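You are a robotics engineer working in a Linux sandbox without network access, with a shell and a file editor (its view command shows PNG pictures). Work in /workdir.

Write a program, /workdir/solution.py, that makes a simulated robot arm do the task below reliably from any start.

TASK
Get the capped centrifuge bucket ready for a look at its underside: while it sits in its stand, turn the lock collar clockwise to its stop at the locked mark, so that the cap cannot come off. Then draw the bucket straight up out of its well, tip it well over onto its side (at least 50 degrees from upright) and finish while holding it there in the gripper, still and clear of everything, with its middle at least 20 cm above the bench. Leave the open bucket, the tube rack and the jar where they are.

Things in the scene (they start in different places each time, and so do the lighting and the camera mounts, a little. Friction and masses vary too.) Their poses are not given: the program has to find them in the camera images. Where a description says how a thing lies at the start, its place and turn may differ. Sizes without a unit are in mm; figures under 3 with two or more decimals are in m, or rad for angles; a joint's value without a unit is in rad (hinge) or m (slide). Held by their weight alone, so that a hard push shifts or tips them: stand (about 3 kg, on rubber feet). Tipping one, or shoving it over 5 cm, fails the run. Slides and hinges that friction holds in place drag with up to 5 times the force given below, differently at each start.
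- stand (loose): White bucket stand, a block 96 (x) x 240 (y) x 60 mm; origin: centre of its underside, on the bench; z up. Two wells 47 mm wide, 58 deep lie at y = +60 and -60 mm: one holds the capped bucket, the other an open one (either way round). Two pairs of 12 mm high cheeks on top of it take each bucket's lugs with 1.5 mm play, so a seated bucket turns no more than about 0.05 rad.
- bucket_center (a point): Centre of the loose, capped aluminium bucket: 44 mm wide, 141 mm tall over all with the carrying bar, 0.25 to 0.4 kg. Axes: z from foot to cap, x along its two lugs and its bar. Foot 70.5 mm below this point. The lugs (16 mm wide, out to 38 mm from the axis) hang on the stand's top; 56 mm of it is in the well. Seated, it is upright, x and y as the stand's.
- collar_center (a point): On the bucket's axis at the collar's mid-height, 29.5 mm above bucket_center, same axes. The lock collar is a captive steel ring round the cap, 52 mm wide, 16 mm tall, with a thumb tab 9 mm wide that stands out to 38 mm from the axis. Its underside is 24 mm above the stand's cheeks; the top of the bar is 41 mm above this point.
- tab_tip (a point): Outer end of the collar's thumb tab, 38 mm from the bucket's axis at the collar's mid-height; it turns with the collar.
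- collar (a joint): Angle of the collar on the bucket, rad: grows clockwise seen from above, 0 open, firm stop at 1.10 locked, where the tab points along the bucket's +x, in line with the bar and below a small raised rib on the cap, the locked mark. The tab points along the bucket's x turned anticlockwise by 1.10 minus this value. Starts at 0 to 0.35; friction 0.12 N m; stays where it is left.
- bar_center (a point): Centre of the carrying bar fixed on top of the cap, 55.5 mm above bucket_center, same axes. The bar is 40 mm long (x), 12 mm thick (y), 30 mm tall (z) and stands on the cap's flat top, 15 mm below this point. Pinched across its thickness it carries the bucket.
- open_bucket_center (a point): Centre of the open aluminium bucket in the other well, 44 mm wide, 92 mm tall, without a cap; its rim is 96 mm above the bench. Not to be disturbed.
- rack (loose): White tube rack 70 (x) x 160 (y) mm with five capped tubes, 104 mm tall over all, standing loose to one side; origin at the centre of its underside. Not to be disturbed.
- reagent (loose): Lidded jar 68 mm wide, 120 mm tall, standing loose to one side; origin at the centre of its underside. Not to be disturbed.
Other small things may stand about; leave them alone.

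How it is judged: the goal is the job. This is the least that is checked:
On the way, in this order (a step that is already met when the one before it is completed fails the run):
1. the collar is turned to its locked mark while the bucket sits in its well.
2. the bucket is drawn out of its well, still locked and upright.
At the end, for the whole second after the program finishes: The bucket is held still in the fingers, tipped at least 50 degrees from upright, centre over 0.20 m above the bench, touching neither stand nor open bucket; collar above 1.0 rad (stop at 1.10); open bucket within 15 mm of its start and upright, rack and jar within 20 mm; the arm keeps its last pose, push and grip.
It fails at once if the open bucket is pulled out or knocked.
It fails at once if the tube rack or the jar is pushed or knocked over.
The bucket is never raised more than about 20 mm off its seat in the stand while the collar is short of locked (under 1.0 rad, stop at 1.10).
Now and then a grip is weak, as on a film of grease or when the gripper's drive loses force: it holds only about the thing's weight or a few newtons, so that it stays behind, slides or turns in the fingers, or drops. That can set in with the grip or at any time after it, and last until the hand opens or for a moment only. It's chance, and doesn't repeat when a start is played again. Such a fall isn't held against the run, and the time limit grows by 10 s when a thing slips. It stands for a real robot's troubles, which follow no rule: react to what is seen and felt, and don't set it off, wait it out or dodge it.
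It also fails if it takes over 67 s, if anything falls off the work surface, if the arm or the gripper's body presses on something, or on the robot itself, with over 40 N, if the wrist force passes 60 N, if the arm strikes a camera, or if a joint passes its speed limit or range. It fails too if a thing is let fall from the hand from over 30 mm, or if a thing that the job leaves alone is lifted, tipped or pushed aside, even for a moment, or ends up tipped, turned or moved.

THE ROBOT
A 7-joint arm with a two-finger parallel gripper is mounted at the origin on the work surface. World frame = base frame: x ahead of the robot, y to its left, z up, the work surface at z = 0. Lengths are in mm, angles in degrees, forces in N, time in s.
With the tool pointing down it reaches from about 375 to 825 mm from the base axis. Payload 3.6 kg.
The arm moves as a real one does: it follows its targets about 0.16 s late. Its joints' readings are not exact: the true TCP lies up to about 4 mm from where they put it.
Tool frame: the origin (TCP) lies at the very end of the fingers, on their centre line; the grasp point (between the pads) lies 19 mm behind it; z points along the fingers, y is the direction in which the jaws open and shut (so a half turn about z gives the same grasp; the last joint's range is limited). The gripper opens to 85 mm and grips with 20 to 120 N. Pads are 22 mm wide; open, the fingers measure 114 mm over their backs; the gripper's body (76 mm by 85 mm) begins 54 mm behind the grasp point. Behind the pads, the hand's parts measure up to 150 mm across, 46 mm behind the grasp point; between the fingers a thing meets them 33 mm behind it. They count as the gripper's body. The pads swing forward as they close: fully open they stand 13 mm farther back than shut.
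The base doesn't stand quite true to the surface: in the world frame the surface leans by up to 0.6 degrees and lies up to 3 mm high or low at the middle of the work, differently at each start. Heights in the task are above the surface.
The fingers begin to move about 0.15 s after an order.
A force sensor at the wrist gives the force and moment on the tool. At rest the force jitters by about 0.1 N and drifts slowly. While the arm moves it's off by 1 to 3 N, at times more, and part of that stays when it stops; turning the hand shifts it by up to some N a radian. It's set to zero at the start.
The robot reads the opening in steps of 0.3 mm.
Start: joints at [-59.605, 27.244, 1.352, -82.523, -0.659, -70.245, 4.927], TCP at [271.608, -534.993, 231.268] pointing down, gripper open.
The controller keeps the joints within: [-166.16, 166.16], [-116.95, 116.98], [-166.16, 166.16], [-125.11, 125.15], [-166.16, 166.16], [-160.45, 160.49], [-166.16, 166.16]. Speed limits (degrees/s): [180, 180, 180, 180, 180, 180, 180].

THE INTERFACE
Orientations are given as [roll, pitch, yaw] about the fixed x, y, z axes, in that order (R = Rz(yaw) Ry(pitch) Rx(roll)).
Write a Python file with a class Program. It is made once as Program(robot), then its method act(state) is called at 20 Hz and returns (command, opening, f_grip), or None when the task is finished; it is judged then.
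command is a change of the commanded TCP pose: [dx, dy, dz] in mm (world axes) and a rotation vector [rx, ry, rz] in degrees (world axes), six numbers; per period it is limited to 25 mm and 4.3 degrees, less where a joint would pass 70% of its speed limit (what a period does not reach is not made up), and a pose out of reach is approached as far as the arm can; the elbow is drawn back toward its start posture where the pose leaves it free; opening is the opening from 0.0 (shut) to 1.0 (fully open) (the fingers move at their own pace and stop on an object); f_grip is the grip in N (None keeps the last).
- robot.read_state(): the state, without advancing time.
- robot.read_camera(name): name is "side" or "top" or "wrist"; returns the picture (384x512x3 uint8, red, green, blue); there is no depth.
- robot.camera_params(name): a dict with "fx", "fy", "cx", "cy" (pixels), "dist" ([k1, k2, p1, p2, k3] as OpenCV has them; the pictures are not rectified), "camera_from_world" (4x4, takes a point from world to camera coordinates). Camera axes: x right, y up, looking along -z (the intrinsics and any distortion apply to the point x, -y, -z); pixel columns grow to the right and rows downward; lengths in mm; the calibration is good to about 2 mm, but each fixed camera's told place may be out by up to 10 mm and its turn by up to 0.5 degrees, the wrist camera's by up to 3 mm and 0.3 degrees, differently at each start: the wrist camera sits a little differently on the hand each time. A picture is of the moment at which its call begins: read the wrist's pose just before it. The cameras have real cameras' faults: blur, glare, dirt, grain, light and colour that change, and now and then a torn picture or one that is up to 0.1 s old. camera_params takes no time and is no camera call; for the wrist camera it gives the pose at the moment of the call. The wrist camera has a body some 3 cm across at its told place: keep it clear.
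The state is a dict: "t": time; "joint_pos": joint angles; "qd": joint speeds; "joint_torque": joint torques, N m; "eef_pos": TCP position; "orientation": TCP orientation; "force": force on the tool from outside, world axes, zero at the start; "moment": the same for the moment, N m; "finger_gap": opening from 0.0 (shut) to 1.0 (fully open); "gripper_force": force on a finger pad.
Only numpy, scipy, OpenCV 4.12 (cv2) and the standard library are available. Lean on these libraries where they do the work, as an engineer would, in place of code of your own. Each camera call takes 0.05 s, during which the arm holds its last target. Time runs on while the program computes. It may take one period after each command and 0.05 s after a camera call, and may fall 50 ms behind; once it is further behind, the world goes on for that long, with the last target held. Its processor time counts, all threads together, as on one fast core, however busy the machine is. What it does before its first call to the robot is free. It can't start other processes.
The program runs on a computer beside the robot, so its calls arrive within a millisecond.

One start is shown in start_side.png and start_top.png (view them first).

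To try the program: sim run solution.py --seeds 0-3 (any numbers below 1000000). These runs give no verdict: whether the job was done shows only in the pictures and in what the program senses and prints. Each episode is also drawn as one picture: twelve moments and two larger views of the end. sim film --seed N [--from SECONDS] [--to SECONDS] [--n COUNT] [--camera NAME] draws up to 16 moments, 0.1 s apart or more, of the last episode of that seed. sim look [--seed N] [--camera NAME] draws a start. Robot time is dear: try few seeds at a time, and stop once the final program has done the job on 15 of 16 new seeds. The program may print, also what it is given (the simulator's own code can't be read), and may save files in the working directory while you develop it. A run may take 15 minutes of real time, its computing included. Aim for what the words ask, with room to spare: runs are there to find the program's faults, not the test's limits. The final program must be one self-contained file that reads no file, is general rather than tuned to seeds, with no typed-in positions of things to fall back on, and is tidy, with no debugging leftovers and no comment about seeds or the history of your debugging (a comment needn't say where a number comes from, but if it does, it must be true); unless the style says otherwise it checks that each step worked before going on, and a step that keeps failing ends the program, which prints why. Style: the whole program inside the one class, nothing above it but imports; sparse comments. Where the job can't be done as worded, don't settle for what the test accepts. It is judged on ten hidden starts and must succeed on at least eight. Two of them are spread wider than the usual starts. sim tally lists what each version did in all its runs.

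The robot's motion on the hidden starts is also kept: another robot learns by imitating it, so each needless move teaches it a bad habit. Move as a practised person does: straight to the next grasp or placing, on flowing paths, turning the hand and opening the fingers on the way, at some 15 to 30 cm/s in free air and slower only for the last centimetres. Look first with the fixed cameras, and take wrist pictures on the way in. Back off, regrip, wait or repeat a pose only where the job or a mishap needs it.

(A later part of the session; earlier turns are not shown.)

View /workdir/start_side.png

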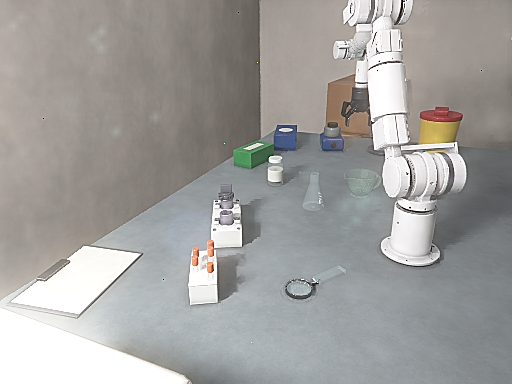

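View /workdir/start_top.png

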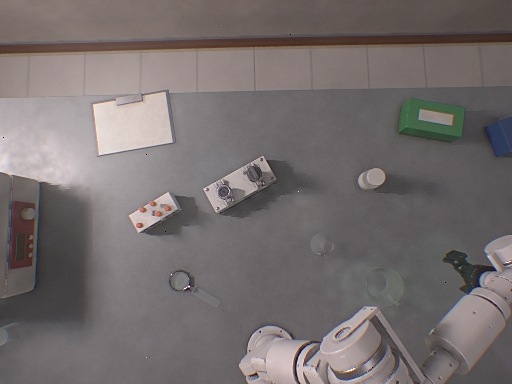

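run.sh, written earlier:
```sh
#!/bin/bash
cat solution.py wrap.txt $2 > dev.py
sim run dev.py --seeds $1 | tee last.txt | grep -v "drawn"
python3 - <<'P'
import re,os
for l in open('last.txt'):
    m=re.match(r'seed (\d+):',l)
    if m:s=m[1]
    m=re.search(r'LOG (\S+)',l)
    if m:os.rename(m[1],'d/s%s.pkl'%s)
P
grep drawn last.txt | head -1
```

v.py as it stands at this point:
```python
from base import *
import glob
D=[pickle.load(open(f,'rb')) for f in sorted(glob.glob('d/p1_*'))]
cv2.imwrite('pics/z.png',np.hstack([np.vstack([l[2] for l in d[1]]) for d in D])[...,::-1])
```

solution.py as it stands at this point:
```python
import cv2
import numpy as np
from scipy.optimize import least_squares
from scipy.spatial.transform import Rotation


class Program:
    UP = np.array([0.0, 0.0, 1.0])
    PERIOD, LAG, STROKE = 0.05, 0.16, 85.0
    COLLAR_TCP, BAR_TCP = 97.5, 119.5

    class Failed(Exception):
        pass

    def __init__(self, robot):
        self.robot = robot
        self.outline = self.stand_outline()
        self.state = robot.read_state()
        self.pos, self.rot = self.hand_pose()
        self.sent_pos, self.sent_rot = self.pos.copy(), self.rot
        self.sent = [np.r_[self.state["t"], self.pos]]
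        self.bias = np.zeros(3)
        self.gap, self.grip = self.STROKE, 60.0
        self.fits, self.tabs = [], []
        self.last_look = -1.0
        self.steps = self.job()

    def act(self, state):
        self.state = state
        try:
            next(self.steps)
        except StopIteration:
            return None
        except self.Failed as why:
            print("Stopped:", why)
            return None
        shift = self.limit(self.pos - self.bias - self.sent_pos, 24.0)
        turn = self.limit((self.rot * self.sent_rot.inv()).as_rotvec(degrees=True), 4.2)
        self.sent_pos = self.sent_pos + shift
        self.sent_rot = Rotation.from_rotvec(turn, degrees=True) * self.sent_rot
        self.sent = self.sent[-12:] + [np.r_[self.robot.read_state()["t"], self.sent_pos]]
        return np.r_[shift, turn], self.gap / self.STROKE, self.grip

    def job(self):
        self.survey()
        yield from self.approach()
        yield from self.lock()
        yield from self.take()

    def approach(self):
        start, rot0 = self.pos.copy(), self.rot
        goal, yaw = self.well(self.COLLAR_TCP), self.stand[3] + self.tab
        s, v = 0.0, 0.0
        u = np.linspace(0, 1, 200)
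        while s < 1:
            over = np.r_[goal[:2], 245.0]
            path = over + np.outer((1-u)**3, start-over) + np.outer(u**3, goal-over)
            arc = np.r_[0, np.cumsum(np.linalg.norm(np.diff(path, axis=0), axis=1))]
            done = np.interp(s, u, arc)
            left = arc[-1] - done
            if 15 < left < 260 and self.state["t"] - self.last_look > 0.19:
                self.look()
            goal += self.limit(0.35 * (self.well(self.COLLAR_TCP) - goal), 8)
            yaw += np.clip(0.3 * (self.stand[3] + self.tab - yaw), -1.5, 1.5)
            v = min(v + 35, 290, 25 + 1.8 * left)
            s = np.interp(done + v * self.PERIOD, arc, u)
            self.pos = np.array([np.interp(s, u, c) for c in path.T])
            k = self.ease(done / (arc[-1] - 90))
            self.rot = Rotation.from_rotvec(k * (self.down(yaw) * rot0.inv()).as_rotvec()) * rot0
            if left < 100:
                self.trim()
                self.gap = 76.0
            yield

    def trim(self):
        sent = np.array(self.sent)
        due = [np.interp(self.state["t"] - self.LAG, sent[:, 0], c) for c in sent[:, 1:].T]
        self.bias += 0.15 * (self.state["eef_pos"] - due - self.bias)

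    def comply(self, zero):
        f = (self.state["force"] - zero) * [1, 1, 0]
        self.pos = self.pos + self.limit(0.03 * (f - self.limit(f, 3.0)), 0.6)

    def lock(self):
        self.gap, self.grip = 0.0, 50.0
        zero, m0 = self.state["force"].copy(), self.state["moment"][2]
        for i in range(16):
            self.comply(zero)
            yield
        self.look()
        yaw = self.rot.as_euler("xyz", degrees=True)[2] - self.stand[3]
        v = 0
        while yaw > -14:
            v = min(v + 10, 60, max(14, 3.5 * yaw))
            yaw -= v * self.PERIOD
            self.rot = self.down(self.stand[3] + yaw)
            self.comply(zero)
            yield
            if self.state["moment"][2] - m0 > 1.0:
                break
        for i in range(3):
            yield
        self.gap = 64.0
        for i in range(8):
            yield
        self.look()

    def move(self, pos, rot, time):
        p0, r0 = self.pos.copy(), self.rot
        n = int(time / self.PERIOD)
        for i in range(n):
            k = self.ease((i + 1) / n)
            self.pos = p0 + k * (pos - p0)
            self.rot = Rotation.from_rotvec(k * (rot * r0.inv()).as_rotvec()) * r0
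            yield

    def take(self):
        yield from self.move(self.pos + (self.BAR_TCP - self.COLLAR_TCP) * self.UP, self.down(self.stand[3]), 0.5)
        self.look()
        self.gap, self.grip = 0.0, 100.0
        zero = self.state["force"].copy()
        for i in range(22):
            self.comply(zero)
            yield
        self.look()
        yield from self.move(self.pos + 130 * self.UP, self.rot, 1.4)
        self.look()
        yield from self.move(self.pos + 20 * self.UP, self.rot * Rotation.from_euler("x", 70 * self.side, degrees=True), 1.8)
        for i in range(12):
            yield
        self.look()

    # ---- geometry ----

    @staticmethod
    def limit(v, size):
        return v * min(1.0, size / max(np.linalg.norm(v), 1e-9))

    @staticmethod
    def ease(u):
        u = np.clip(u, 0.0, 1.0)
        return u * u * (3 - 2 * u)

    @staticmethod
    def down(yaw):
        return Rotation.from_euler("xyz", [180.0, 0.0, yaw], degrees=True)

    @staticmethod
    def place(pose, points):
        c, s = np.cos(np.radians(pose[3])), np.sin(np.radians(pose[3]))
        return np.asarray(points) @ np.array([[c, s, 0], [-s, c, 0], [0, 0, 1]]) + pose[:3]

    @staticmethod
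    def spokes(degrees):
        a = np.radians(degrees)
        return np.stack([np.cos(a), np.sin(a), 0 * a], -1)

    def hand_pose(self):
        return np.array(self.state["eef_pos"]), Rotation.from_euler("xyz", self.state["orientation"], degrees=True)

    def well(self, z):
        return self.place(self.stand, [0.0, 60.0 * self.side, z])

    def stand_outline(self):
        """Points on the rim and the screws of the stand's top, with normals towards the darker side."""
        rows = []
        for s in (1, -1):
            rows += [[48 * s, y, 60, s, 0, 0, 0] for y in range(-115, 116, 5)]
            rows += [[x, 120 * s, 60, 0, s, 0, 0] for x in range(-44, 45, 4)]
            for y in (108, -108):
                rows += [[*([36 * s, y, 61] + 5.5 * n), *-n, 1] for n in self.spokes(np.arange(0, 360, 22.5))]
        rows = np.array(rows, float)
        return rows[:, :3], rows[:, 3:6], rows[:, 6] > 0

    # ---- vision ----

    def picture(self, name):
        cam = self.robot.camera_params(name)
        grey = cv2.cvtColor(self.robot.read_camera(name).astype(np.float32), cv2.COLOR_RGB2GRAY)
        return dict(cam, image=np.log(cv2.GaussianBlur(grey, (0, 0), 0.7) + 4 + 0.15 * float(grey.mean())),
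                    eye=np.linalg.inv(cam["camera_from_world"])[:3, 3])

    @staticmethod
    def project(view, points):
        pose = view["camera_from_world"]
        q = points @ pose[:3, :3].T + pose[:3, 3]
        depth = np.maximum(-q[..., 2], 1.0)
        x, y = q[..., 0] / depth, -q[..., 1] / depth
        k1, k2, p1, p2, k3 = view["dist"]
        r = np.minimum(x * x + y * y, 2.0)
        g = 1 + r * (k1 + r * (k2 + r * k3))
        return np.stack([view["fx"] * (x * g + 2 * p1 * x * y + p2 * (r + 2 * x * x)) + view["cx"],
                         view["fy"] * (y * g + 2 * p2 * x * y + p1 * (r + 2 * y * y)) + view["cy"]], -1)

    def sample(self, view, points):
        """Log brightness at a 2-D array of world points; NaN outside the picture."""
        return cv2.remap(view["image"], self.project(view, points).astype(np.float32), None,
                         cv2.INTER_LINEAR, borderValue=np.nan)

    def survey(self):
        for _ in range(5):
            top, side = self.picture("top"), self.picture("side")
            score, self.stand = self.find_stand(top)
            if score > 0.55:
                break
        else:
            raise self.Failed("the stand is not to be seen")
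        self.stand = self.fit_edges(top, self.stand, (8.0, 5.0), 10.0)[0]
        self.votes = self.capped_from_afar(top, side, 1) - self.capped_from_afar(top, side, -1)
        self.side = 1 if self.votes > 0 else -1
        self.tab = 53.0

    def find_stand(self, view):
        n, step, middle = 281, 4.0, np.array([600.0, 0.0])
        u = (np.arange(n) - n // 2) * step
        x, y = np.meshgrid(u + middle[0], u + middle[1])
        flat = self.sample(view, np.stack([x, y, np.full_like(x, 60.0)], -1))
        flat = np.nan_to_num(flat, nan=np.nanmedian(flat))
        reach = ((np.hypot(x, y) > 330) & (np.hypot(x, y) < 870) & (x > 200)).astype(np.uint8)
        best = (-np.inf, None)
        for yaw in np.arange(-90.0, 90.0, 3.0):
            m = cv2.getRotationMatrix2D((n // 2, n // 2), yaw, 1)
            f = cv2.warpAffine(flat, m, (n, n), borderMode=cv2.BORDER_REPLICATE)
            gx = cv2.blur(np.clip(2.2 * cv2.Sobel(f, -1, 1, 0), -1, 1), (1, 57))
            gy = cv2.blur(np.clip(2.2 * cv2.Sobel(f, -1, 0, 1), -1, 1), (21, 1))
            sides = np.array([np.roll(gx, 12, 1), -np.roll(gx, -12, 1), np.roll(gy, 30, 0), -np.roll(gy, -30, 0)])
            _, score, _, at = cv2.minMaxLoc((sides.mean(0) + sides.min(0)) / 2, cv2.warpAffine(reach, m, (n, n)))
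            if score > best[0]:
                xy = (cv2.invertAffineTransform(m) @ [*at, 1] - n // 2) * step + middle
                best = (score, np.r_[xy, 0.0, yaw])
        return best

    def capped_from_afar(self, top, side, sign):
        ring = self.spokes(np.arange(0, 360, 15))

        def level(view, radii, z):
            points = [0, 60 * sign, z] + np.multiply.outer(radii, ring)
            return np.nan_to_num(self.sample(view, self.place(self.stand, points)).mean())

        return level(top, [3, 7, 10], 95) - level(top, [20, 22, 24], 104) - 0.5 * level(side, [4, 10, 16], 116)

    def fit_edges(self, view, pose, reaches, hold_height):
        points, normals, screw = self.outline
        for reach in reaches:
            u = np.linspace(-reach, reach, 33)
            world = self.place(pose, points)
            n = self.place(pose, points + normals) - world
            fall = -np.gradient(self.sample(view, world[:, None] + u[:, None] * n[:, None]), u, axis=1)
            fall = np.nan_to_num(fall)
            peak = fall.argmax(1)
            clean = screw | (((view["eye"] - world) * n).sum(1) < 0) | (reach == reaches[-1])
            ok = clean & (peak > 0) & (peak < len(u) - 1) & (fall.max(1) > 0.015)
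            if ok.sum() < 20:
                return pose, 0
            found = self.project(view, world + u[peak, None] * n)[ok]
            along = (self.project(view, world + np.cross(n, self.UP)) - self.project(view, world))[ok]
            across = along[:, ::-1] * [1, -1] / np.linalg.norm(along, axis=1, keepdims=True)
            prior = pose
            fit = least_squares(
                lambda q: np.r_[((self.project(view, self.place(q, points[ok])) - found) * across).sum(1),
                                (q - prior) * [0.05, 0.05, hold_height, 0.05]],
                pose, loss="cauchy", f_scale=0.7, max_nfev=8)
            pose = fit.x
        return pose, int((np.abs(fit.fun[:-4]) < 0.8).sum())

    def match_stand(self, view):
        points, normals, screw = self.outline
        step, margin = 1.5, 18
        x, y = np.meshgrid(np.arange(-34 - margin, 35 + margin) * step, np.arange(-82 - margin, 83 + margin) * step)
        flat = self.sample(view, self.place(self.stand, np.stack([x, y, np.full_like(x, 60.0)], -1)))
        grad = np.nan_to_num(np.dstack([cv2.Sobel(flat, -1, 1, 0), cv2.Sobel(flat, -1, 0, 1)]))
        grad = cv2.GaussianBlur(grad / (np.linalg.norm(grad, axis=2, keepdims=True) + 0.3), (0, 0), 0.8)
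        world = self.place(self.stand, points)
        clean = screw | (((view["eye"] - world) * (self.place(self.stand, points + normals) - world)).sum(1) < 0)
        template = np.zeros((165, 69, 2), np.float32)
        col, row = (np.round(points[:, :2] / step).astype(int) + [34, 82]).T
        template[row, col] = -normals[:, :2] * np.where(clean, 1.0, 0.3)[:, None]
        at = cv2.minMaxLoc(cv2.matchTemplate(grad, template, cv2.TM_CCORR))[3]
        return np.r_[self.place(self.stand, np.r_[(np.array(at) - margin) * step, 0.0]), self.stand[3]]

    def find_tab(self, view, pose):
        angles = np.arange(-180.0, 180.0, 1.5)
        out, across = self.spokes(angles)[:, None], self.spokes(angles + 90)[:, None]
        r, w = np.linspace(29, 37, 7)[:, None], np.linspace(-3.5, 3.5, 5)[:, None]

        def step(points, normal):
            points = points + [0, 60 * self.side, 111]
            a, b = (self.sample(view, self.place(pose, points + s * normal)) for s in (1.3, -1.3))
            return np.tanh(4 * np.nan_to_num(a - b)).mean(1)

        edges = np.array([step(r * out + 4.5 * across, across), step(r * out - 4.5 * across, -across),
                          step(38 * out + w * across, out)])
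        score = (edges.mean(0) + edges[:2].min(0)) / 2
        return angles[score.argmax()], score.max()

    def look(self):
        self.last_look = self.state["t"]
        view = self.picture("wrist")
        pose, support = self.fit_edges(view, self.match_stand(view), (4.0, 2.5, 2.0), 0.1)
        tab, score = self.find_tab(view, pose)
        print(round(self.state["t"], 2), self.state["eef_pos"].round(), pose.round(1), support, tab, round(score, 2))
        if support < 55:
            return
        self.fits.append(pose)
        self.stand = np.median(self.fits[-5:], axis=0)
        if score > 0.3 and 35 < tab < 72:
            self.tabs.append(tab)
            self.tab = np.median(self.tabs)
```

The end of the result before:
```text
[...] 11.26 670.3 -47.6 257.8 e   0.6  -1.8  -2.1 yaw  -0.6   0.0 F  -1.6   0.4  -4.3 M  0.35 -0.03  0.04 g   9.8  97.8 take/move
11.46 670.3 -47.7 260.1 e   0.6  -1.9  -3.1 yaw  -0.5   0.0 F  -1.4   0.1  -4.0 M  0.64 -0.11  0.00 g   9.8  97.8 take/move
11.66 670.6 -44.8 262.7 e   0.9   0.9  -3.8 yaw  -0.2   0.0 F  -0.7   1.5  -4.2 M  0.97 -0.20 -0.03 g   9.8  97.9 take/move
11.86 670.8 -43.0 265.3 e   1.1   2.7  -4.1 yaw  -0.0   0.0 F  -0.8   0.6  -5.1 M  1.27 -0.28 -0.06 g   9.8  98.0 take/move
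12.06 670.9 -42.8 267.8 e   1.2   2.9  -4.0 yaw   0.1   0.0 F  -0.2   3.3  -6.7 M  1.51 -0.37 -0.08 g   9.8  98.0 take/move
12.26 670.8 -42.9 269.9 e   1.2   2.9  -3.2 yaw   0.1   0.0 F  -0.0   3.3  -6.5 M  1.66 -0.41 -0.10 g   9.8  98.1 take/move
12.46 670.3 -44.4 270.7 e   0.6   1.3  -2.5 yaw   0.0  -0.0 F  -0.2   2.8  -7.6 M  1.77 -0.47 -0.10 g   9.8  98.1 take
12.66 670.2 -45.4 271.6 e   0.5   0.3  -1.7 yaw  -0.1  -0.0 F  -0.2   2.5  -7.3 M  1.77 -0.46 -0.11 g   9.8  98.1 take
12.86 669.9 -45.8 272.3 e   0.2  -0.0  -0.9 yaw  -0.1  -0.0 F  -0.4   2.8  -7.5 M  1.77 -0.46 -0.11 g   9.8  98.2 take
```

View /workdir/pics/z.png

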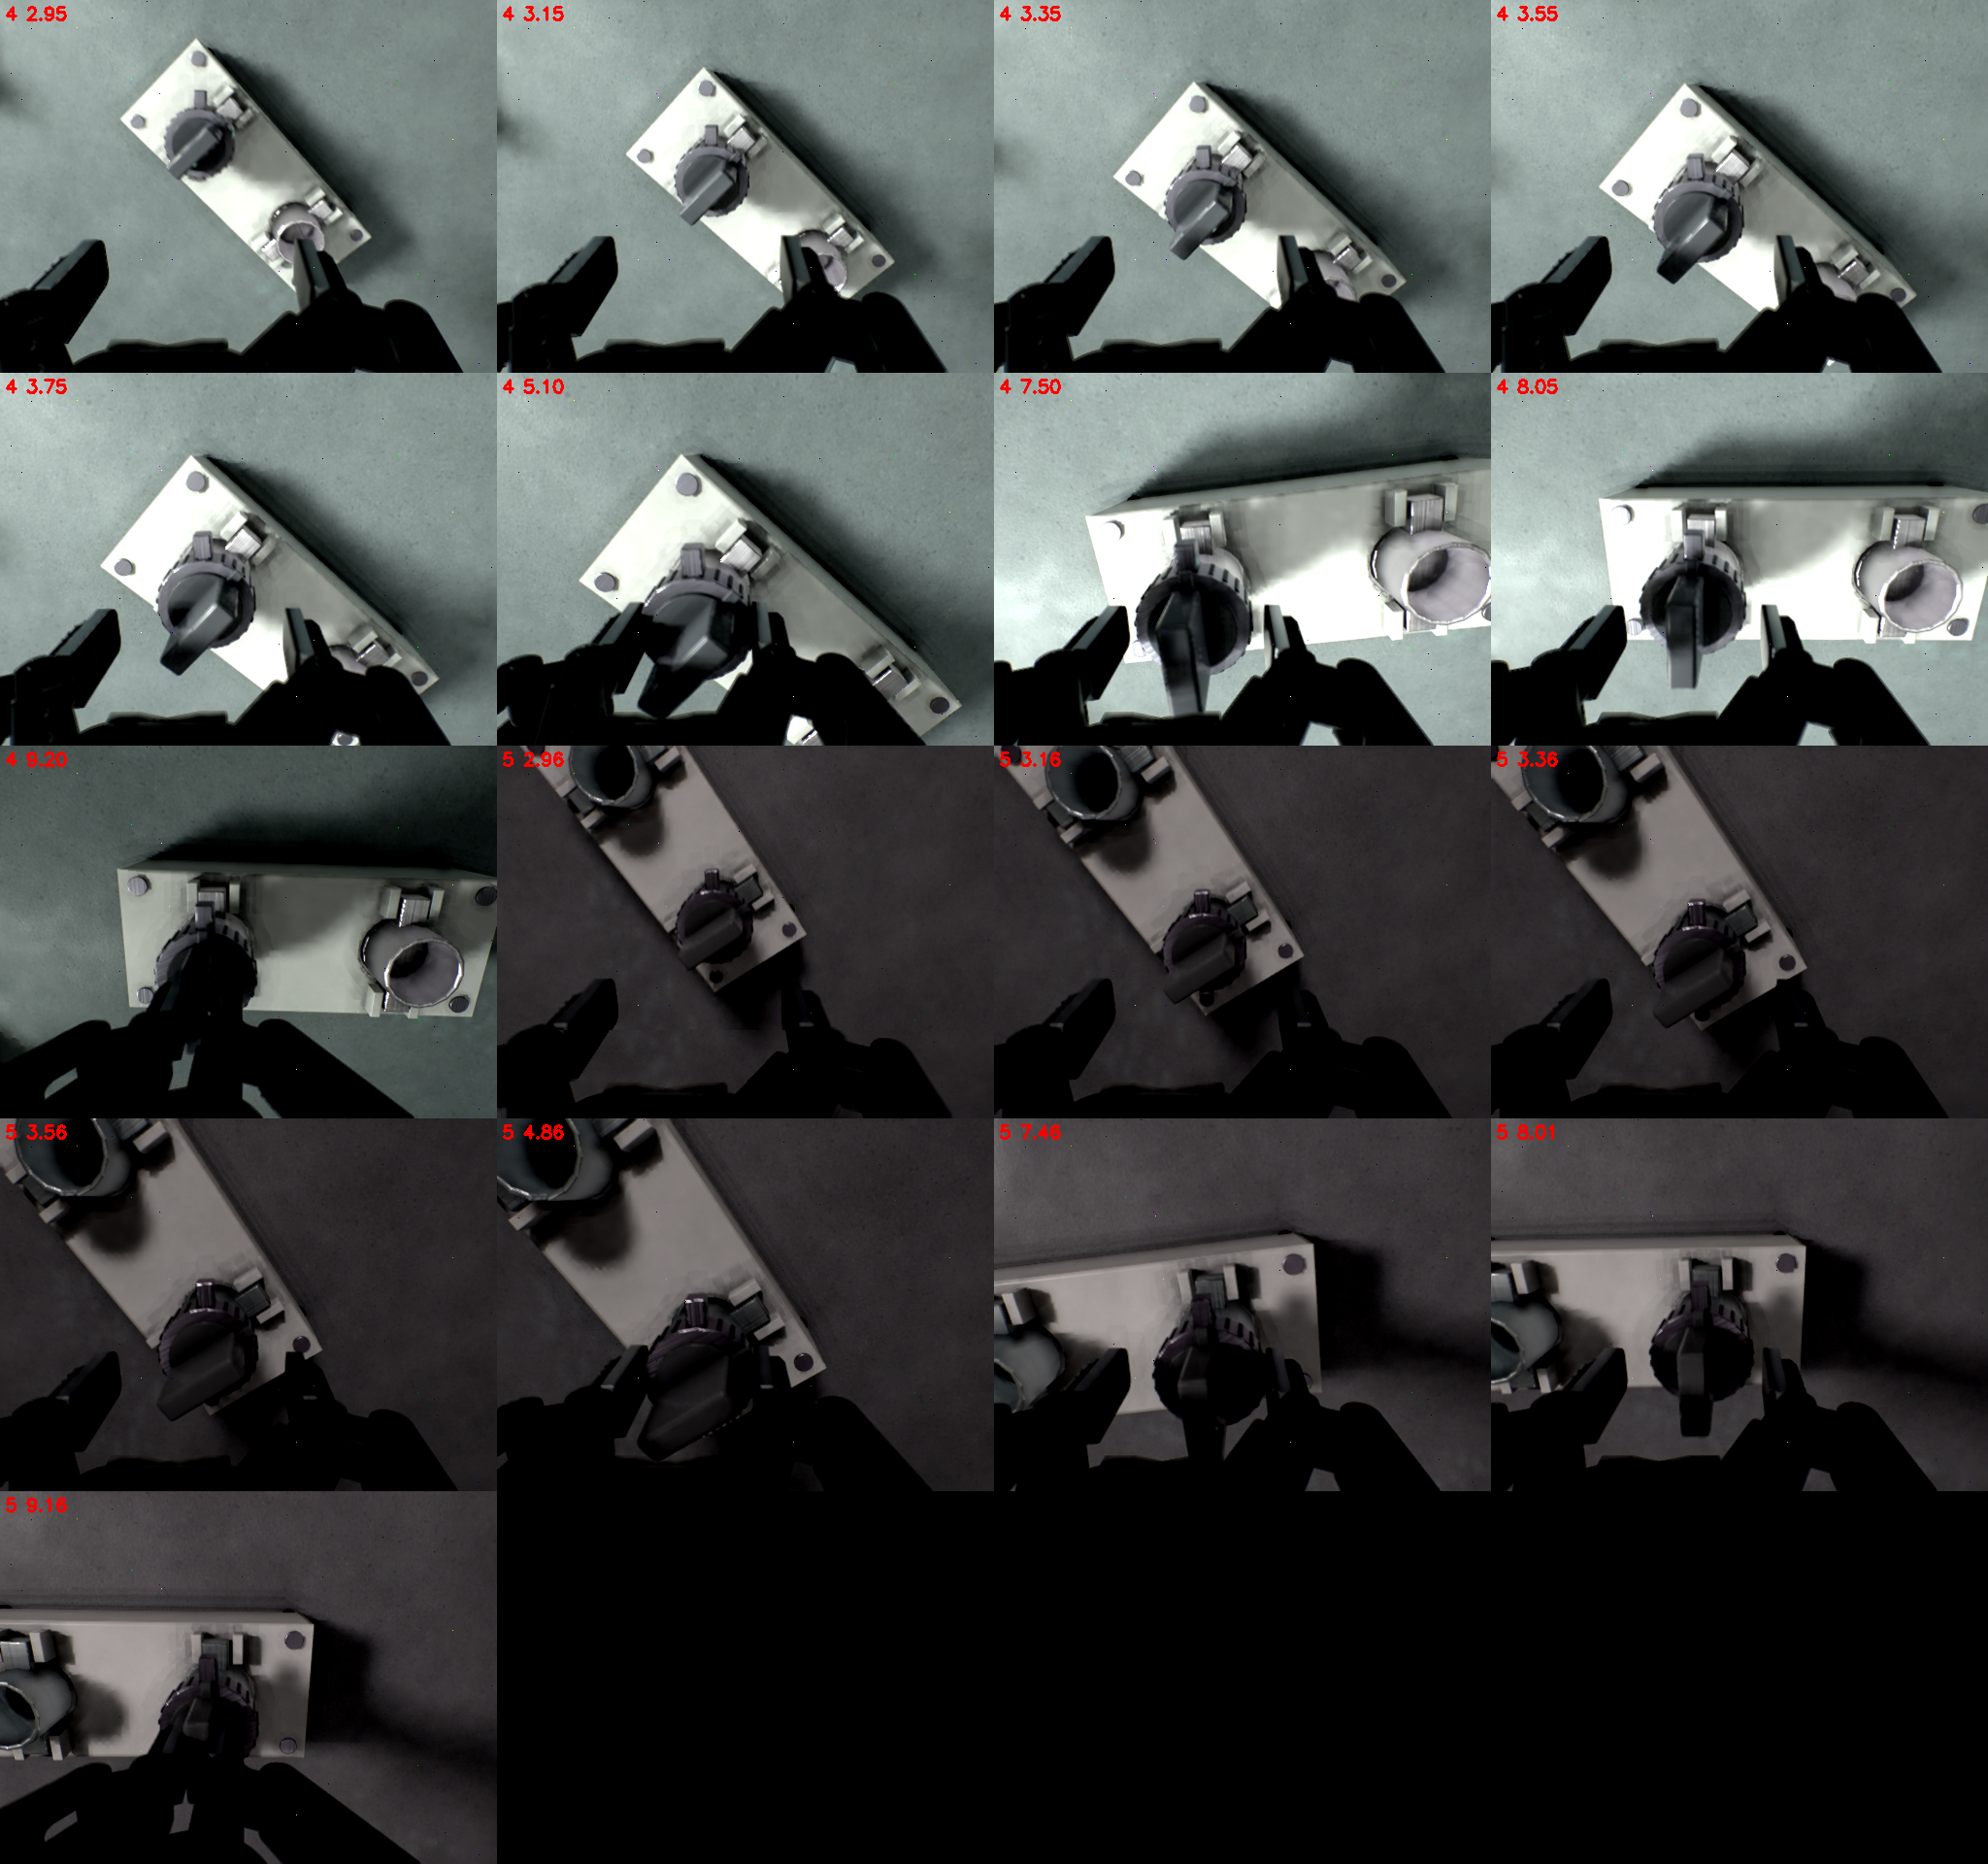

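```bash
cd /workdir; sed -i 's/ | (reach == reaches\[-1\])//' solution.py; cat > off.py <<'E'
import pickle,sys,numpy as np,cv2,time
from solution import Program
np.set_printoptions(precision=1,suppress=True,linewidth=200)
class R:
    def read_state(s):return s.st
    def camera_params(s,n):return s.c
    def read_camera(s,n):return s.i
def load(seed):
    d=pickle.load(open('d/s%s.pkl'%seed,'rb'));r=R();r.st=d['pics'][0][1];p=Program(r);V=[]
    for n,st,r.c,r.i in d['pics']:V.append(dict(p.picture(n),name=n,st=st,raw=r.i))
    p.side=d['side'];p.stand=d['stand'].copy()
    return p,V,d
E
cat > t3.py <<'E'
from off import *
ims=[]
for s in (4,5):
    p,V,d=load(s)
    for v in V:
        if v['name']!='wrist' or v['st']['t']>11:continue
        pose,n=p.fit_edges(v,p.match_stand(v),(4,2.5,2),.1)
        print(round(v['st']['t'],2),v['st']['eef_pos'],pose,n)
        if 3.5<v['st']['t']<11 and not 3.7<v['st']['t']<3.8:
            c=p.project(v,p.place(pose,[15,60*p.side,104+max(0,v['st']['eef_pos'][2]-122)])).astype(int)
            im=v['raw'][c[1]-64:c[1]+64,c[0]-64:c[0]+64];im=(255*(im/im.max())**.55).astype(np.uint8)
            ims.append(cv2.resize(im,None,fx=4,fy=4,interpolation=cv2.INTER_CUBIC))
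cv2.imwrite('pics/z.png',np.vstack([np.hstack(ims[i:i+3]) for i in range(0,12,3)])[...,::-1])
E
python3 t3.py
```

View /workdir/pics/z.png

```text
2.15 [ 513.6 -118.7  238.8] [601.9   1.4   1.7 -23.9] 68
2.35 [539.4 -72.2 236.7] [602.1   0.8   2.6 -24. ] 110
2.55 [563.9 -41.5 232.5] [602.9   0.2   3.6 -24.4] 105
2.75 [586.2 -10.9 224.7] [603.7   0.2   5.5 -24.5] 109
2.95 [606.4  30.  210.2] [604.    0.6   5.9 -24.5] 97
3.15 [620.5  50.4 186.7] [603.2   0.4   4.  -24.4] 79
3.35 [629.2  53.7 162.9] [603.    0.5   3.5 -24.3] 63
3.55 [629.9  53.7 141.8] [603.4   0.2   3.9 -24.5] 65
3.75 [628.7  54.5 126.5] [603.6   0.2   3.1 -24.2] 58
5.1 [627.4  55.4  98.3] [603.6   0.4   1.9 -24.2] 47
7.5 [627.1  56.2  98.1] [609.6  16.9   0.3 -26.2] 50
8.05 [626.   54.9 114. ] [602.5   1.2   1.5 -26.4] 66
9.2 [627.7  55.2 120.7] [602.2   1.2   1.3 -26.1] 81
10.6 [627.7  55.2 245.5] [602.4   1.    1.9 -26.6] 93
1.96 [ 536.8 -198.2  238.5] [678.7  26.1 -29.8 -11.5] 35
2.16 [ 566.9 -161.4  236.5] [681.   12.    2.1 -12. ] 34
2.36 [ 592.8 -130.9  231.9] [681.   12.4  -0.9 -12.1] 50
2.56 [619.9 -96.1 222.2] [681.6  11.7   0.9 -12.9] 86
2.76 [645.9 -64.8 204. ] [682.1  11.7   1.5 -13.3] 100
2.96 [659.9 -53.7 178. ] [685.2  13.9   7.7 -13.7] 75
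3.16 [668.3 -49.3 155.4] [684.7  13.8   5.4 -13.4] 68
3.36 [668.8 -47.6 135.7] [684.6  14.2   4.8 -13.3] 60
3.56 [668.2 -46.3 121.4] [684.8  14.4   4.7 -13.3] 52
4.86 [669.6 -45.3  99.4] [684.5  14.5   3.3 -13.1] 44
7.46 [671.3 -42.   98.3] [685.   10.4   3.4 -14.5] 43
8.01 [668.  -45.3 114.6] [685.7  10.7   4.2 -14.8] 42
9.16 [670.2 -46.2 121.4] [685.9  10.8   4.9 -14.8] 49
10.56 [670.1 -45.4 246. ] [682.4   9.6   0.4 -14.3] 100
```

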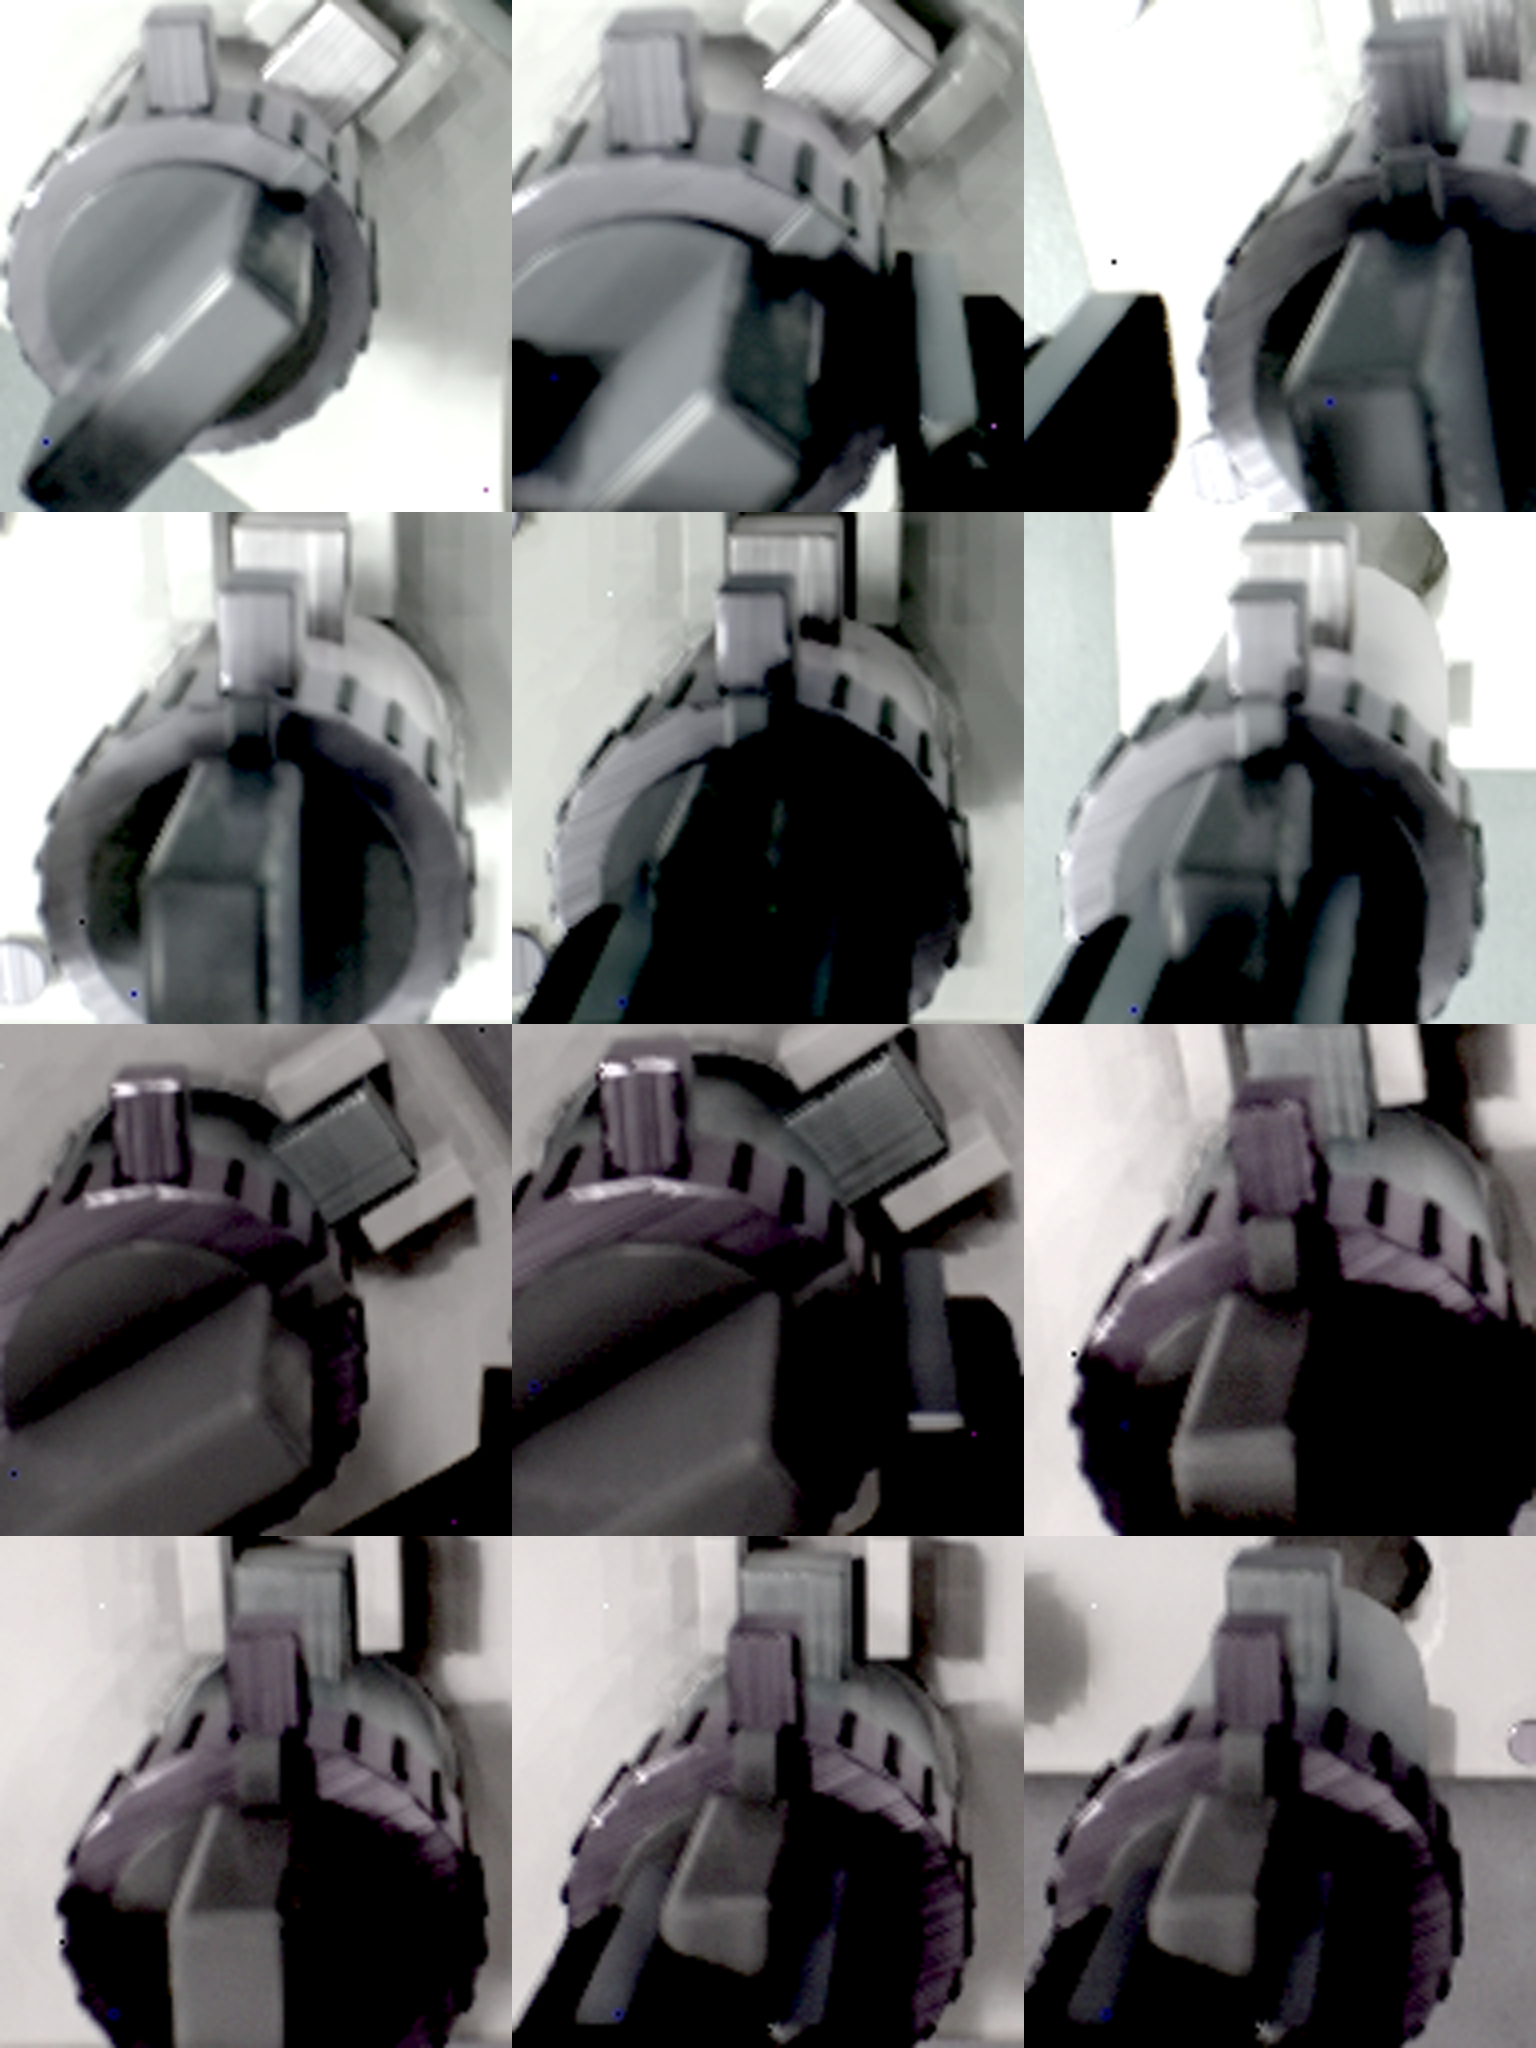

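```bash
cd /workdir; cat > t4.py <<'E'
from off import *
import glob
from scipy.optimize import least_squares
np.set_printoptions(precision=2)
# free screw geometry on still frames
p,V,d=load(4)
pts,nor,screw=p.outline
for f in sorted(glob.glob('d/p1_*')):
    (x,y,a),L=pickle.load(open(f,'rb'));p.stand=np.array([x,y,0,a-.7])
    for st,p.robot.c,p.robot.i in L:
        v=p.picture('wrist');pose,n=p.fit_edges(v,p.match_stand(v),(4,2.5,2),.1)
        u=np.linspace(-2.5,2.5,51);W=p.place(pose,pts);N=p.place(pose,pts+nor)-W
        fall=np.nan_to_num(-np.gradient(np.exp(p.sample(v,W[:,None]+u[:,None]*N[:,None])),u,axis=1));fall=cv2.GaussianBlur(fall,(15,1),4)
        k=fall.argmax(1);ok=(k>0)&(k<50)&(fall.max(1)>1.5)&(screw|(((v['eye']-W)*N).sum(1)<0))
        fd=p.project(v,W+u[k,None]*N)[ok];al=(p.project(v,W+np.cross(N,[0,0,1]))-p.project(v,W))[ok];ac=al[:,::-1]*[1,-1]/np.linalg.norm(al,axis=1,keepdims=True)
        def res(q):
            P=pts+screw[:,None]*(-nor*q[4]+[0,0,q[5]])+(~screw)[:,None]*nor*q[6]
            return np.r_[((p.project(v,p.place(q,P[ok]))-fd)*ac).sum(1),q[4:]*.2]
        r=least_squares(res,np.r_[pose,0,0,0],loss='cauchy',f_scale=.5)
        print(pose,n,r.x,np.median(abs(r.fun)).round(2))
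for s in (4,5):
    L=pickle.load(open('d/s%d.pkl'%s,'rb'))['log'];t=np.array([l[0]['t'] for l in L]);A=np.array([l[0]['eef_pos'] for l in L]);C=np.array([l[1]-l[3] for l in L])
    m=(t>9.4)&(t<10.8)
    print([(lag,np.std((A[:,2]-np.interp(t-lag,t,C[:,2]))[m]).round(2)) for lag in (.14,.16,.18,.2,.22)],L[-1][3])
E
python3 t4.py
```

```text
[602.24   0.17   0.75 -24.56] 87 [602.05   0.4    0.29 -24.43  -0.75  -1.22  -0.2 ] 0.19
[602.02   0.1    1.41 -24.43] 91 [601.    -0.41  21.11 -24.45   0.49 -20.16  -8.86] 0.14
[600.35   0.83  -3.3  -24.48] 73 [599.82   0.39  -2.4  -24.56   0.5   -1.5   -0.83] 0.25
[602.43   0.5    2.11 -24.41] 83 [602.31   0.38   1.28 -24.55  -0.66   0.62   0.14] 0.13
[602.68   0.46   1.24 -24.37] 100 [602.59  -0.18  -3.16 -24.48  -0.13   4.42   2.22] 0.2
[ 571.58 -138.7     5.2    -7.61] 89 [ 571.23 -139.33    7.57   -7.58    0.31   -2.45   -1.07] 0.18
[ 572.03 -138.8     5.26   -7.69] 91 [ 571.9  -138.72    7.46   -7.62    0.55   -1.68   -1.17] 0.16
[ 577.41 -140.04   -0.19   -6.79] 24 [ 577.47 -139.13   -1.56   -7.13    0.24    0.73    1.13] 0.17
[ 571.17 -138.21    4.08   -7.62] 86 [ 571.62 -138.25    5.28   -7.68   -0.23   -1.35   -0.18] 0.14
[ 570.67 -137.23    3.06   -7.67] 68 [ 571.59 -137.76    5.11   -7.66    0.46    0.46   -0.31] 0.17
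[681.1    9.6   -0.57 -13.18] 82 [679.83  10.07  -6.95 -13.02   0.68   5.46  -0.17] 0.16
[680.88  11.21  -1.08 -12.86] 84 [680.95  11.3    0.1  -12.83   0.17  -0.12  -0.9 ] 0.19
[681.72   9.47  -0.43 -12.46] 62 [680.59   9.73  -2.46 -12.75  -0.32   0.68  -0.38] 0.3
[680.21  11.68  -0.62 -12.94] 83 [680.2   11.7   -1.28 -12.92  -0.47   0.6   -0.22] 0.17
[681.22  10.44  -1.18 -12.62] 66 [681.41  10.1   -2.74 -12.55   0.92   1.61   0.46] 0.21
[(0.14, np.float64(2.08)), (0.16, np.float64(1.25)), (0.18, np.float64(0.46)), (0.2, np.float64(0.6)), (0.22, np.float64(1.36))] [-0.59  0.13  4.95]
[(0.14, np.float64(2.32)), (0.16, np.float64(1.43)), (0.18, np.float64(0.56)), (0.2, np.float64(0.55)), (0.22, np.float64(1.38))] [-4.49 -2.37  2.44]
```

```bash
cd /workdir; python3 - <<'E'
s=open('solution.py').read()
def rep(a,b,new):
    global s
    i=s.index(a);j=s.index(b,i) if b else len(s)
    s=s[:i]+new+s[j:]
s=s.replace("0.05, 0.16, 85.0","0.05, 0.19, 85.0").replace("97.5, 119.5","97.5, 120.0")
s=s.replace("        self.fits, self.tabs = [], []\n","        self.fits, self.tabs = [], []\n        self.tab_angles = np.arange(-15.0, 75.0)\n")
rep("    def job(self)","    # ---- geometry",'''    def job(self):
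        self.survey()
        yield from self.approach()
        yield from self.lock()
        yield from self.take()

    def approach(self):
        start, rot0 = self.pos.copy(), self.rot
        goal, yaw = self.well(self.COLLAR_TCP), self.stand[3] + self.tab
        s, v = 0.0, 0.0
        u = np.linspace(0, 1, 200)
        while s < 1:
            over = np.r_[goal[:2], 245.0]
            path = over + np.outer((1-u)**3, start-over) + np.outer(u**3, goal-over)
            arc = np.r_[0, np.cumsum(np.linalg.norm(np.diff(path, axis=0), axis=1))]
            done = np.interp(s, u, arc)
            left = arc[-1] - done
            if 15 < left < 230 and self.state["t"] - self.last_look > 0.19:
                if self.look():
                    self.tab = self.read_tab(38, 68)[0]
            goal += self.limit(0.35 * (self.well(self.COLLAR_TCP) - goal), 8)
            yaw += np.clip(0.3 * (self.stand[3] + self.tab - yaw), -1.5, 1.5)
            v = min(v + 35, 290, 25 + 1.8 * left)
            s = np.interp(done + v * self.PERIOD, arc, u)
            self.pos = np.array([np.interp(s, u, c) for c in path.T])
            k = self.ease(done / (arc[-1] - 90))
            self.rot = Rotation.from_rotvec(k * (self.down(yaw) * rot0.inv()).as_rotvec()) * rot0
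            self.trim()
            if left < 60:
                self.gap = 74.0
            yield

    def trim(self):
        """Learn the offset between commanded and reached position from the error across the path."""
        sent = np.array(self.sent)
        due = np.array([np.interp(self.state["t"] - self.LAG, sent[:, 0], c) for c in sent[:, 1:].T])
        along = self.limit(self.sent_pos - due, 1.0)
        error = self.state["eef_pos"] - due - self.bias
        self.bias += 0.1 * (error - along * (along @ error))

    def comply(self, zero):
        f = (self.state["force"] - zero) * [1, 1, 0]
        self.pos = self.pos + self.limit(0.03 * (f - self.limit(f, 4.0)), 0.6)

    def close(self, grip):
        self.gap, self.grip = 0.0, grip
        zero, held = self.state["force"].copy(), 0
        for _ in range(30):
            before = self.state["finger_gap"]
            self.comply(zero)
            yield
            held = held + 1 if self.state["gripper_force"] > 1 and abs(self.state["finger_gap"] - before) < 0.005 else 0
            if held == 2:
                break
        return self.state["finger_gap"] * self.STROKE

    def lock(self):
        zero, m0 = self.state["force"].copy(), self.state["moment"][2]
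        yield from self.close(50.0)
        yaw = first = self.rot.as_euler("xyz", degrees=True)[2]
        end = first - self.tab - 4.0
        v, drag = 0, []
        while yaw > end - 9:
            v = min(v + 12, 60, max(9, 5 * (yaw - end - 1)))
            yaw -= v * self.PERIOD
            self.rot = self.down(yaw)
            self.comply(zero)
            yield
            torque, now = self.state["moment"][2] - m0, self.state["orientation"][2]
            if torque > (np.clip(np.median(drag) + 0.22, 0.45, 0.85) if len(drag) > 4 else 0.85):
                print("stop", round(now - end, 1), round(torque, 2), np.median(drag).round(2))
                self.rot = self.down(now + 1)
                break
            if now < first - 5:
                drag.append(torque)
            if now > end + 8 and self.state["t"] - self.last_look > 0.24:
                self.last_look = self.state["t"]; self.picture("wrist")
        else:
            print("NO STOP", np.round(drag, 2))
        self.gap = 64.0
        for i in range(3):
            yield
        self.tabs, self.fits = [], []

    def move(self, pos, rot, time):
        p0, r0 = self.pos.copy(), self.rot
        n = int(time / self.PERIOD)
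        for i in range(n):
            k = self.ease((i + 1) / n)
            self.pos = p0 + k * (pos - p0)
            self.rot = Rotation.from_rotvec(k * (rot * r0.inv()).as_rotvec()) * r0
            yield

    def take(self):
        yield from self.move(self.pos + (self.BAR_TCP - self.COLLAR_TCP) * self.UP, self.down(self.stand[3] - 2.5), 0.4)
        self.look()
        self.look()
        print("tab", self.read_tab(-12, 68))
        yield from self.close(100.0)
        self.picture("wrist")
        yield from self.move(self.pos + 130 * self.UP, self.rot, 1.2)
        self.picture("wrist")
        yield from self.move(self.pos + 20 * self.UP + 60 * self.side * self.spokes(self.stand[3] + 90), self.rot * Rotation.from_euler("x", 70 * self.side, degrees=True), 1.6)
        for i in range(12):
            yield
        self.picture("wrist")

''')
rep("    def picture(self","    @staticmethod\n    def project",'''    def picture(self, name):
        cam = self.robot.camera_params(name)
        red, green, blue = cv2.split(cv2.GaussianBlur(self.robot.read_camera(name).astype(np.float32), (0, 0), 0.7))
        grey = (red + 2 * green + blue) / 4
        grey += 4 + 0.15 * grey.mean()
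        return dict(cam, light=np.log(grey), purple=((red + blue) / 2 - green) / grey,
                    eye=np.linalg.inv(cam["camera_from_world"])[:3, 3])

''')
s=s.replace('def sample(self, view, points):','def sample(self, view, points, layer="light"):').replace('view["image"]','view[layer]')
s=s.replace("(8.0, 5.0), 10.0)[0]","(8.0, 5.0), 10.0)[0]\n        self.prior = self.stand.copy()")
rep("    def fit_edges(","    def match_stand",'''    def fit_edges(self, view, pose, reaches, hold_height):
        points, normals, screw = self.outline
        prior = pose
        for reach in reaches:
            u = np.linspace(-reach, reach, 33)
            world = self.place(pose, points)
            n = self.place(pose, points + normals) - world
            light = np.exp(self.sample(view, world[:, None] + u[:, None] * n[:, None]))
            fall = np.nan_to_num(-np.gradient(light, u, axis=1) / light.max(1, keepdims=True))
            fall = cv2.GaussianBlur(fall, (9, 1), 2)
            peak = fall.argmax(1)
            clean = screw | (((view["eye"] - world) * n).sum(1) < 0) | (hold_height > 5)
            ok = clean & (peak > 0) & (peak < len(u) - 1) & (fall.max(1) > 0.015)
            if ok.sum() < 20:
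                return pose, 0, None
            found = self.project(view, world + u[peak, None] * n)[ok]
            along = (self.project(view, world + np.cross(n, self.UP)) - self.project(view, world))[ok]
            across = along[:, ::-1] * [1, -1] / np.linalg.norm(along, axis=1, keepdims=True)
            fit = least_squares(
                lambda q: np.r_[((self.project(view, self.place(q, points[ok])) - found) * across).sum(1),
                                (q - prior) * [0.05, 0.05, hold_height, 0.05]],
                pose, loss="soft_l1", f_scale=0.5, max_nfev=8)
            pose = fit.x
        return pose, int((np.abs(fit.fun[:-4]) < 1.0).sum()), np.linalg.inv(fit.jac.T @ fit.jac)

''')
s=s.replace("np.where(clean, 1.0, 0.3)","np.where(screw, 1.5, np.where(clean, 1.0, 0.1))")
rep("    def find_tab(",None,'''    def tab_scores(self, view, pose):
        """How well the tab's outline, darker and more purple than its background, fits at each angle."""
        out, across = self.spokes(self.tab_angles)[:, None], self.spokes(self.tab_angles + 90)[:, None]
        r, w = np.linspace(31, 37, 7)[:, None], np.linspace(-3.5, 3.5, 5)[:, None]

        def edge(points, normal, reach):
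            points = points + [0, 60 * self.side, 108]
            world = self.place(pose, points)
            n = self.place(pose, points + normal) - world
            world[..., 2] -= 8 * (((view["eye"] - world) * n).sum(-1) > 0)
            light, purple = (self.sample(view, world + reach * n, layer) - self.sample(view, world - reach * n, layer)
                             for layer in ("light", "purple"))
            return np.nan_to_num(np.tanh(3 * light) - np.tanh(20 * purple)).mean(1) / 2

        edges = np.array([edge(r * out + 4.5 * across, across, 1.3), edge(r * out - 4.5 * across, -across, 1.3),
                          np.max([edge(tip * out + w * across, out, 1.3) for tip in (36, 38, 40)], axis=0)])
        return (edges.mean(0) + edges.min(0)) / 2

    def read_tab(self, low, high):
        score = np.where((self.tab_angles >= low) & (self.tab_angles <= high), np.mean(self.tabs, axis=0), -1)
        return self.tab_angles[score.argmax()], score.max()

    def look(self):
        self.last_look = self.state["t"]
        view = self.picture("wrist")
        pose, support, cov = self.fit_edges(view, self.match_stand(view), (4.0, 2.5, 2.0), 0.2)
        if support < 45:
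            return False
        self.tabs.append(self.tab_scores(view, pose))
        speed = np.linalg.norm(self.pos - self.state["eef_pos"]) / self.LAG
        self.fits.append((pose, np.linalg.inv(9 * cov + np.diag([1, 1, 1, 0.1]) * (0.7 + 0.006 * speed) ** 2)))
        poses, infos = (np.array(a) for a in zip(*self.fits))
        mean = np.median(poses, axis=0)
        for _ in range(4):
            off = poses - mean
            weights = infos / (1 + np.einsum("ni,nij,nj->n", off, infos, off) / 4)[:, None, None]
            mean = mean + np.linalg.solve(weights.sum(0), np.einsum("nij,nj->i", weights, off))
        self.stand = mean
        return True
''')
open('solution.py','w').write(s)
E
./run.sh 0-7
```

```text
seed 0: ran (12.8 s)
  peaks (forces smoothed over 0.04 s; joint_speed as a share of its limit): {'wrist_N': 8.12, 'joint_speed': 0.51}
  printed:
    stop 2.1 0.55 0.31
    tab (np.float64(-9.0), np.float32(0.2875343))
    LOG d/r_110926.pkl side 1 0.2 [548.4  59.9   9.4 -27.9] gap 9.5 F [-5.  -1.2  0.7] M [-1.07  0.68  0.22] q [ -21.   23.   11. -109.   84.  -59.  -37.]
seed 1: ran (11.75 s, 0.05 s of it while the program computed)
  peaks (forces smoothed over 0.04 s; joint_speed as a share of its limit): {'wrist_N': 11.79, 'joint_speed': 0.63}
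  printed:
    numpy/_core/fromnumeric.py:3860: RuntimeWarning: Mean of empty slice.
      return _methods._mean(a, axis=axis, dtype=dtype,
    numpy/_core/_methods.py:144: RuntimeWarning: invalid value encountered in scalar divide
      ret = ret.dtype.type(ret / rcount)
    stop 59.6 1.49 nan
    tab (np.float64(-12.0), np.float64(nan))
    LOG d/r_122804.pkl side 1 0.59 [617.5 125.3  14.2  26.1] gap 8.9 F [ 2.5  2.4 -4.6] M [-1.31 -0.58  0.02] q [-15.  42.  24. -74.  49. -94. -26.]
seed 2: ran (12.5 s)
  peaks (forces smoothed over 0.04 s; joint_speed as a share of its limit): {'wrist_N': 8.07, 'joint_speed': 0.37}
  printed:
    stop 2.2 0.49 0.14
    tab (np.float64(-12.0), np.float32(0.19433677))
    LOG d/r_240692.pkl side 1 0.49 [ 6.35e+02 -6.15e+01 -3.00e-01 -2.39e+01] gap 9.8 F [-0.2 -0.4 -3.7] M [-1.4   0.68 -0.  ] q [-37.  35.  24. -90.  65. -64. -26.]
seed 3: ran (12.2 s)
  peaks (forces smoothed over 0.04 s; joint_speed as a share of its limit): {'wrist_N': 6.85, 'joint_speed': 0.33}
  printed:
    stop 2.3 0.7 0.31
    tab (np.float64(-1.0), np.float32(0.45648742))
    LOG d/r_55385.pkl side 1 0.54 [ 5.109e+02 -5.100e+00  4.000e-01  4.300e+00] gap 9.8 F [-1.3 -0.8 -2.4] M [-1.35 -0.03  0.  ] q [-26.  31.  12. -98.  59. -88. -39.]
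seed 4: ran (12.5 s)
  peaks (forces smoothed over 0.04 s; joint_speed as a share of its limit): {'wrist_N': 6.67, 'joint_speed': 0.42}
  printed:
    stop 1.6 0.66 0.27
    tab (np.float64(1.0), np.float32(0.21556288))
    LOG d/r_29059.pkl side 1 0.18 [ 6.032e+02  5.000e-01  2.700e+00 -2.440e+01] gap 10.1 F [ 1.9 -0.5 -7.4] M [-1.41  0.66 -0.04] q [-31.  30.  20. -98.  73. -61. -31.]
seed 5: ran (12.55 s)
  peaks (forces smoothed over 0.04 s; joint_speed as a share of its limit): {'wrist_N': 5.83, 'joint_speed': 0.27}
  printed:
    stop 0.7 0.59 0.12
    tab (np.float64(-3.0), np.float32(0.7561606))
    LOG d/r_49318.pkl side -1 -0.61 [684.3  10.2   2.2 -13.1] gap 10.1 F [ 0.1  2.9 -7.2] M [ 1.76 -0.54 -0.11] q [ 24.  58. -18. -64. -45. -97.  35.]
seed 6: ran (12.15 s)
  peaks (forces smoothed over 0.04 s; joint_speed as a share of its limit): {'wrist_N': 5.35, 'joint_speed': 0.3}
  printed:
    stop -0.5 0.59 0.27
    tab (np.float64(-4.0), np.float32(0.23839408))
    LOG d/r_254734.pkl side -1 -0.4 [ 576.8 -137.5   11.2   -7.7] gap 10.1 F [-3.8 -3.4 -4.5] M [ 1.38 -0.32 -0.05] q [ 21.  44. -25. -95. -55. -73.  41.]
seed 7: ran (14.05 s)
  peaks (forces smoothed over 0.04 s; joint_speed as a share of its limit): {'wrist_N': 8.98, 'joint_speed': 0.51}
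  printed:
    NO STOP [0.53 0.54 0.53 0.53 0.53 0.53 0.53 0.52 0.52 0.52 0.52 0.52 0.51 0.51
     0.51 0.51 0.51 0.5  0.5  0.5  0.5  0.5  0.5  0.5  0.5  0.5  0.5  0.49
     0.5  0.5  0.5  0.5  0.5  0.5  0.5  0.5  0.49 0.5  0.5  0.5  0.5  0.5
     0.5 ]
    tab (np.float64(3.0), np.float32(0.20736256))
    LOG d/r_81786.pkl side 1 0.24 [565.  201.8   4.8 -16. ] gap 9.8 F [-2.1 -1.8 -2.8] M [-1.35  0.41 -0.01] q [ -11.   27.   19. -103.   82.  -53.  -33.]
8 run
seed 0 drawn, picture: /workdir/pics/film_25_0.png
```

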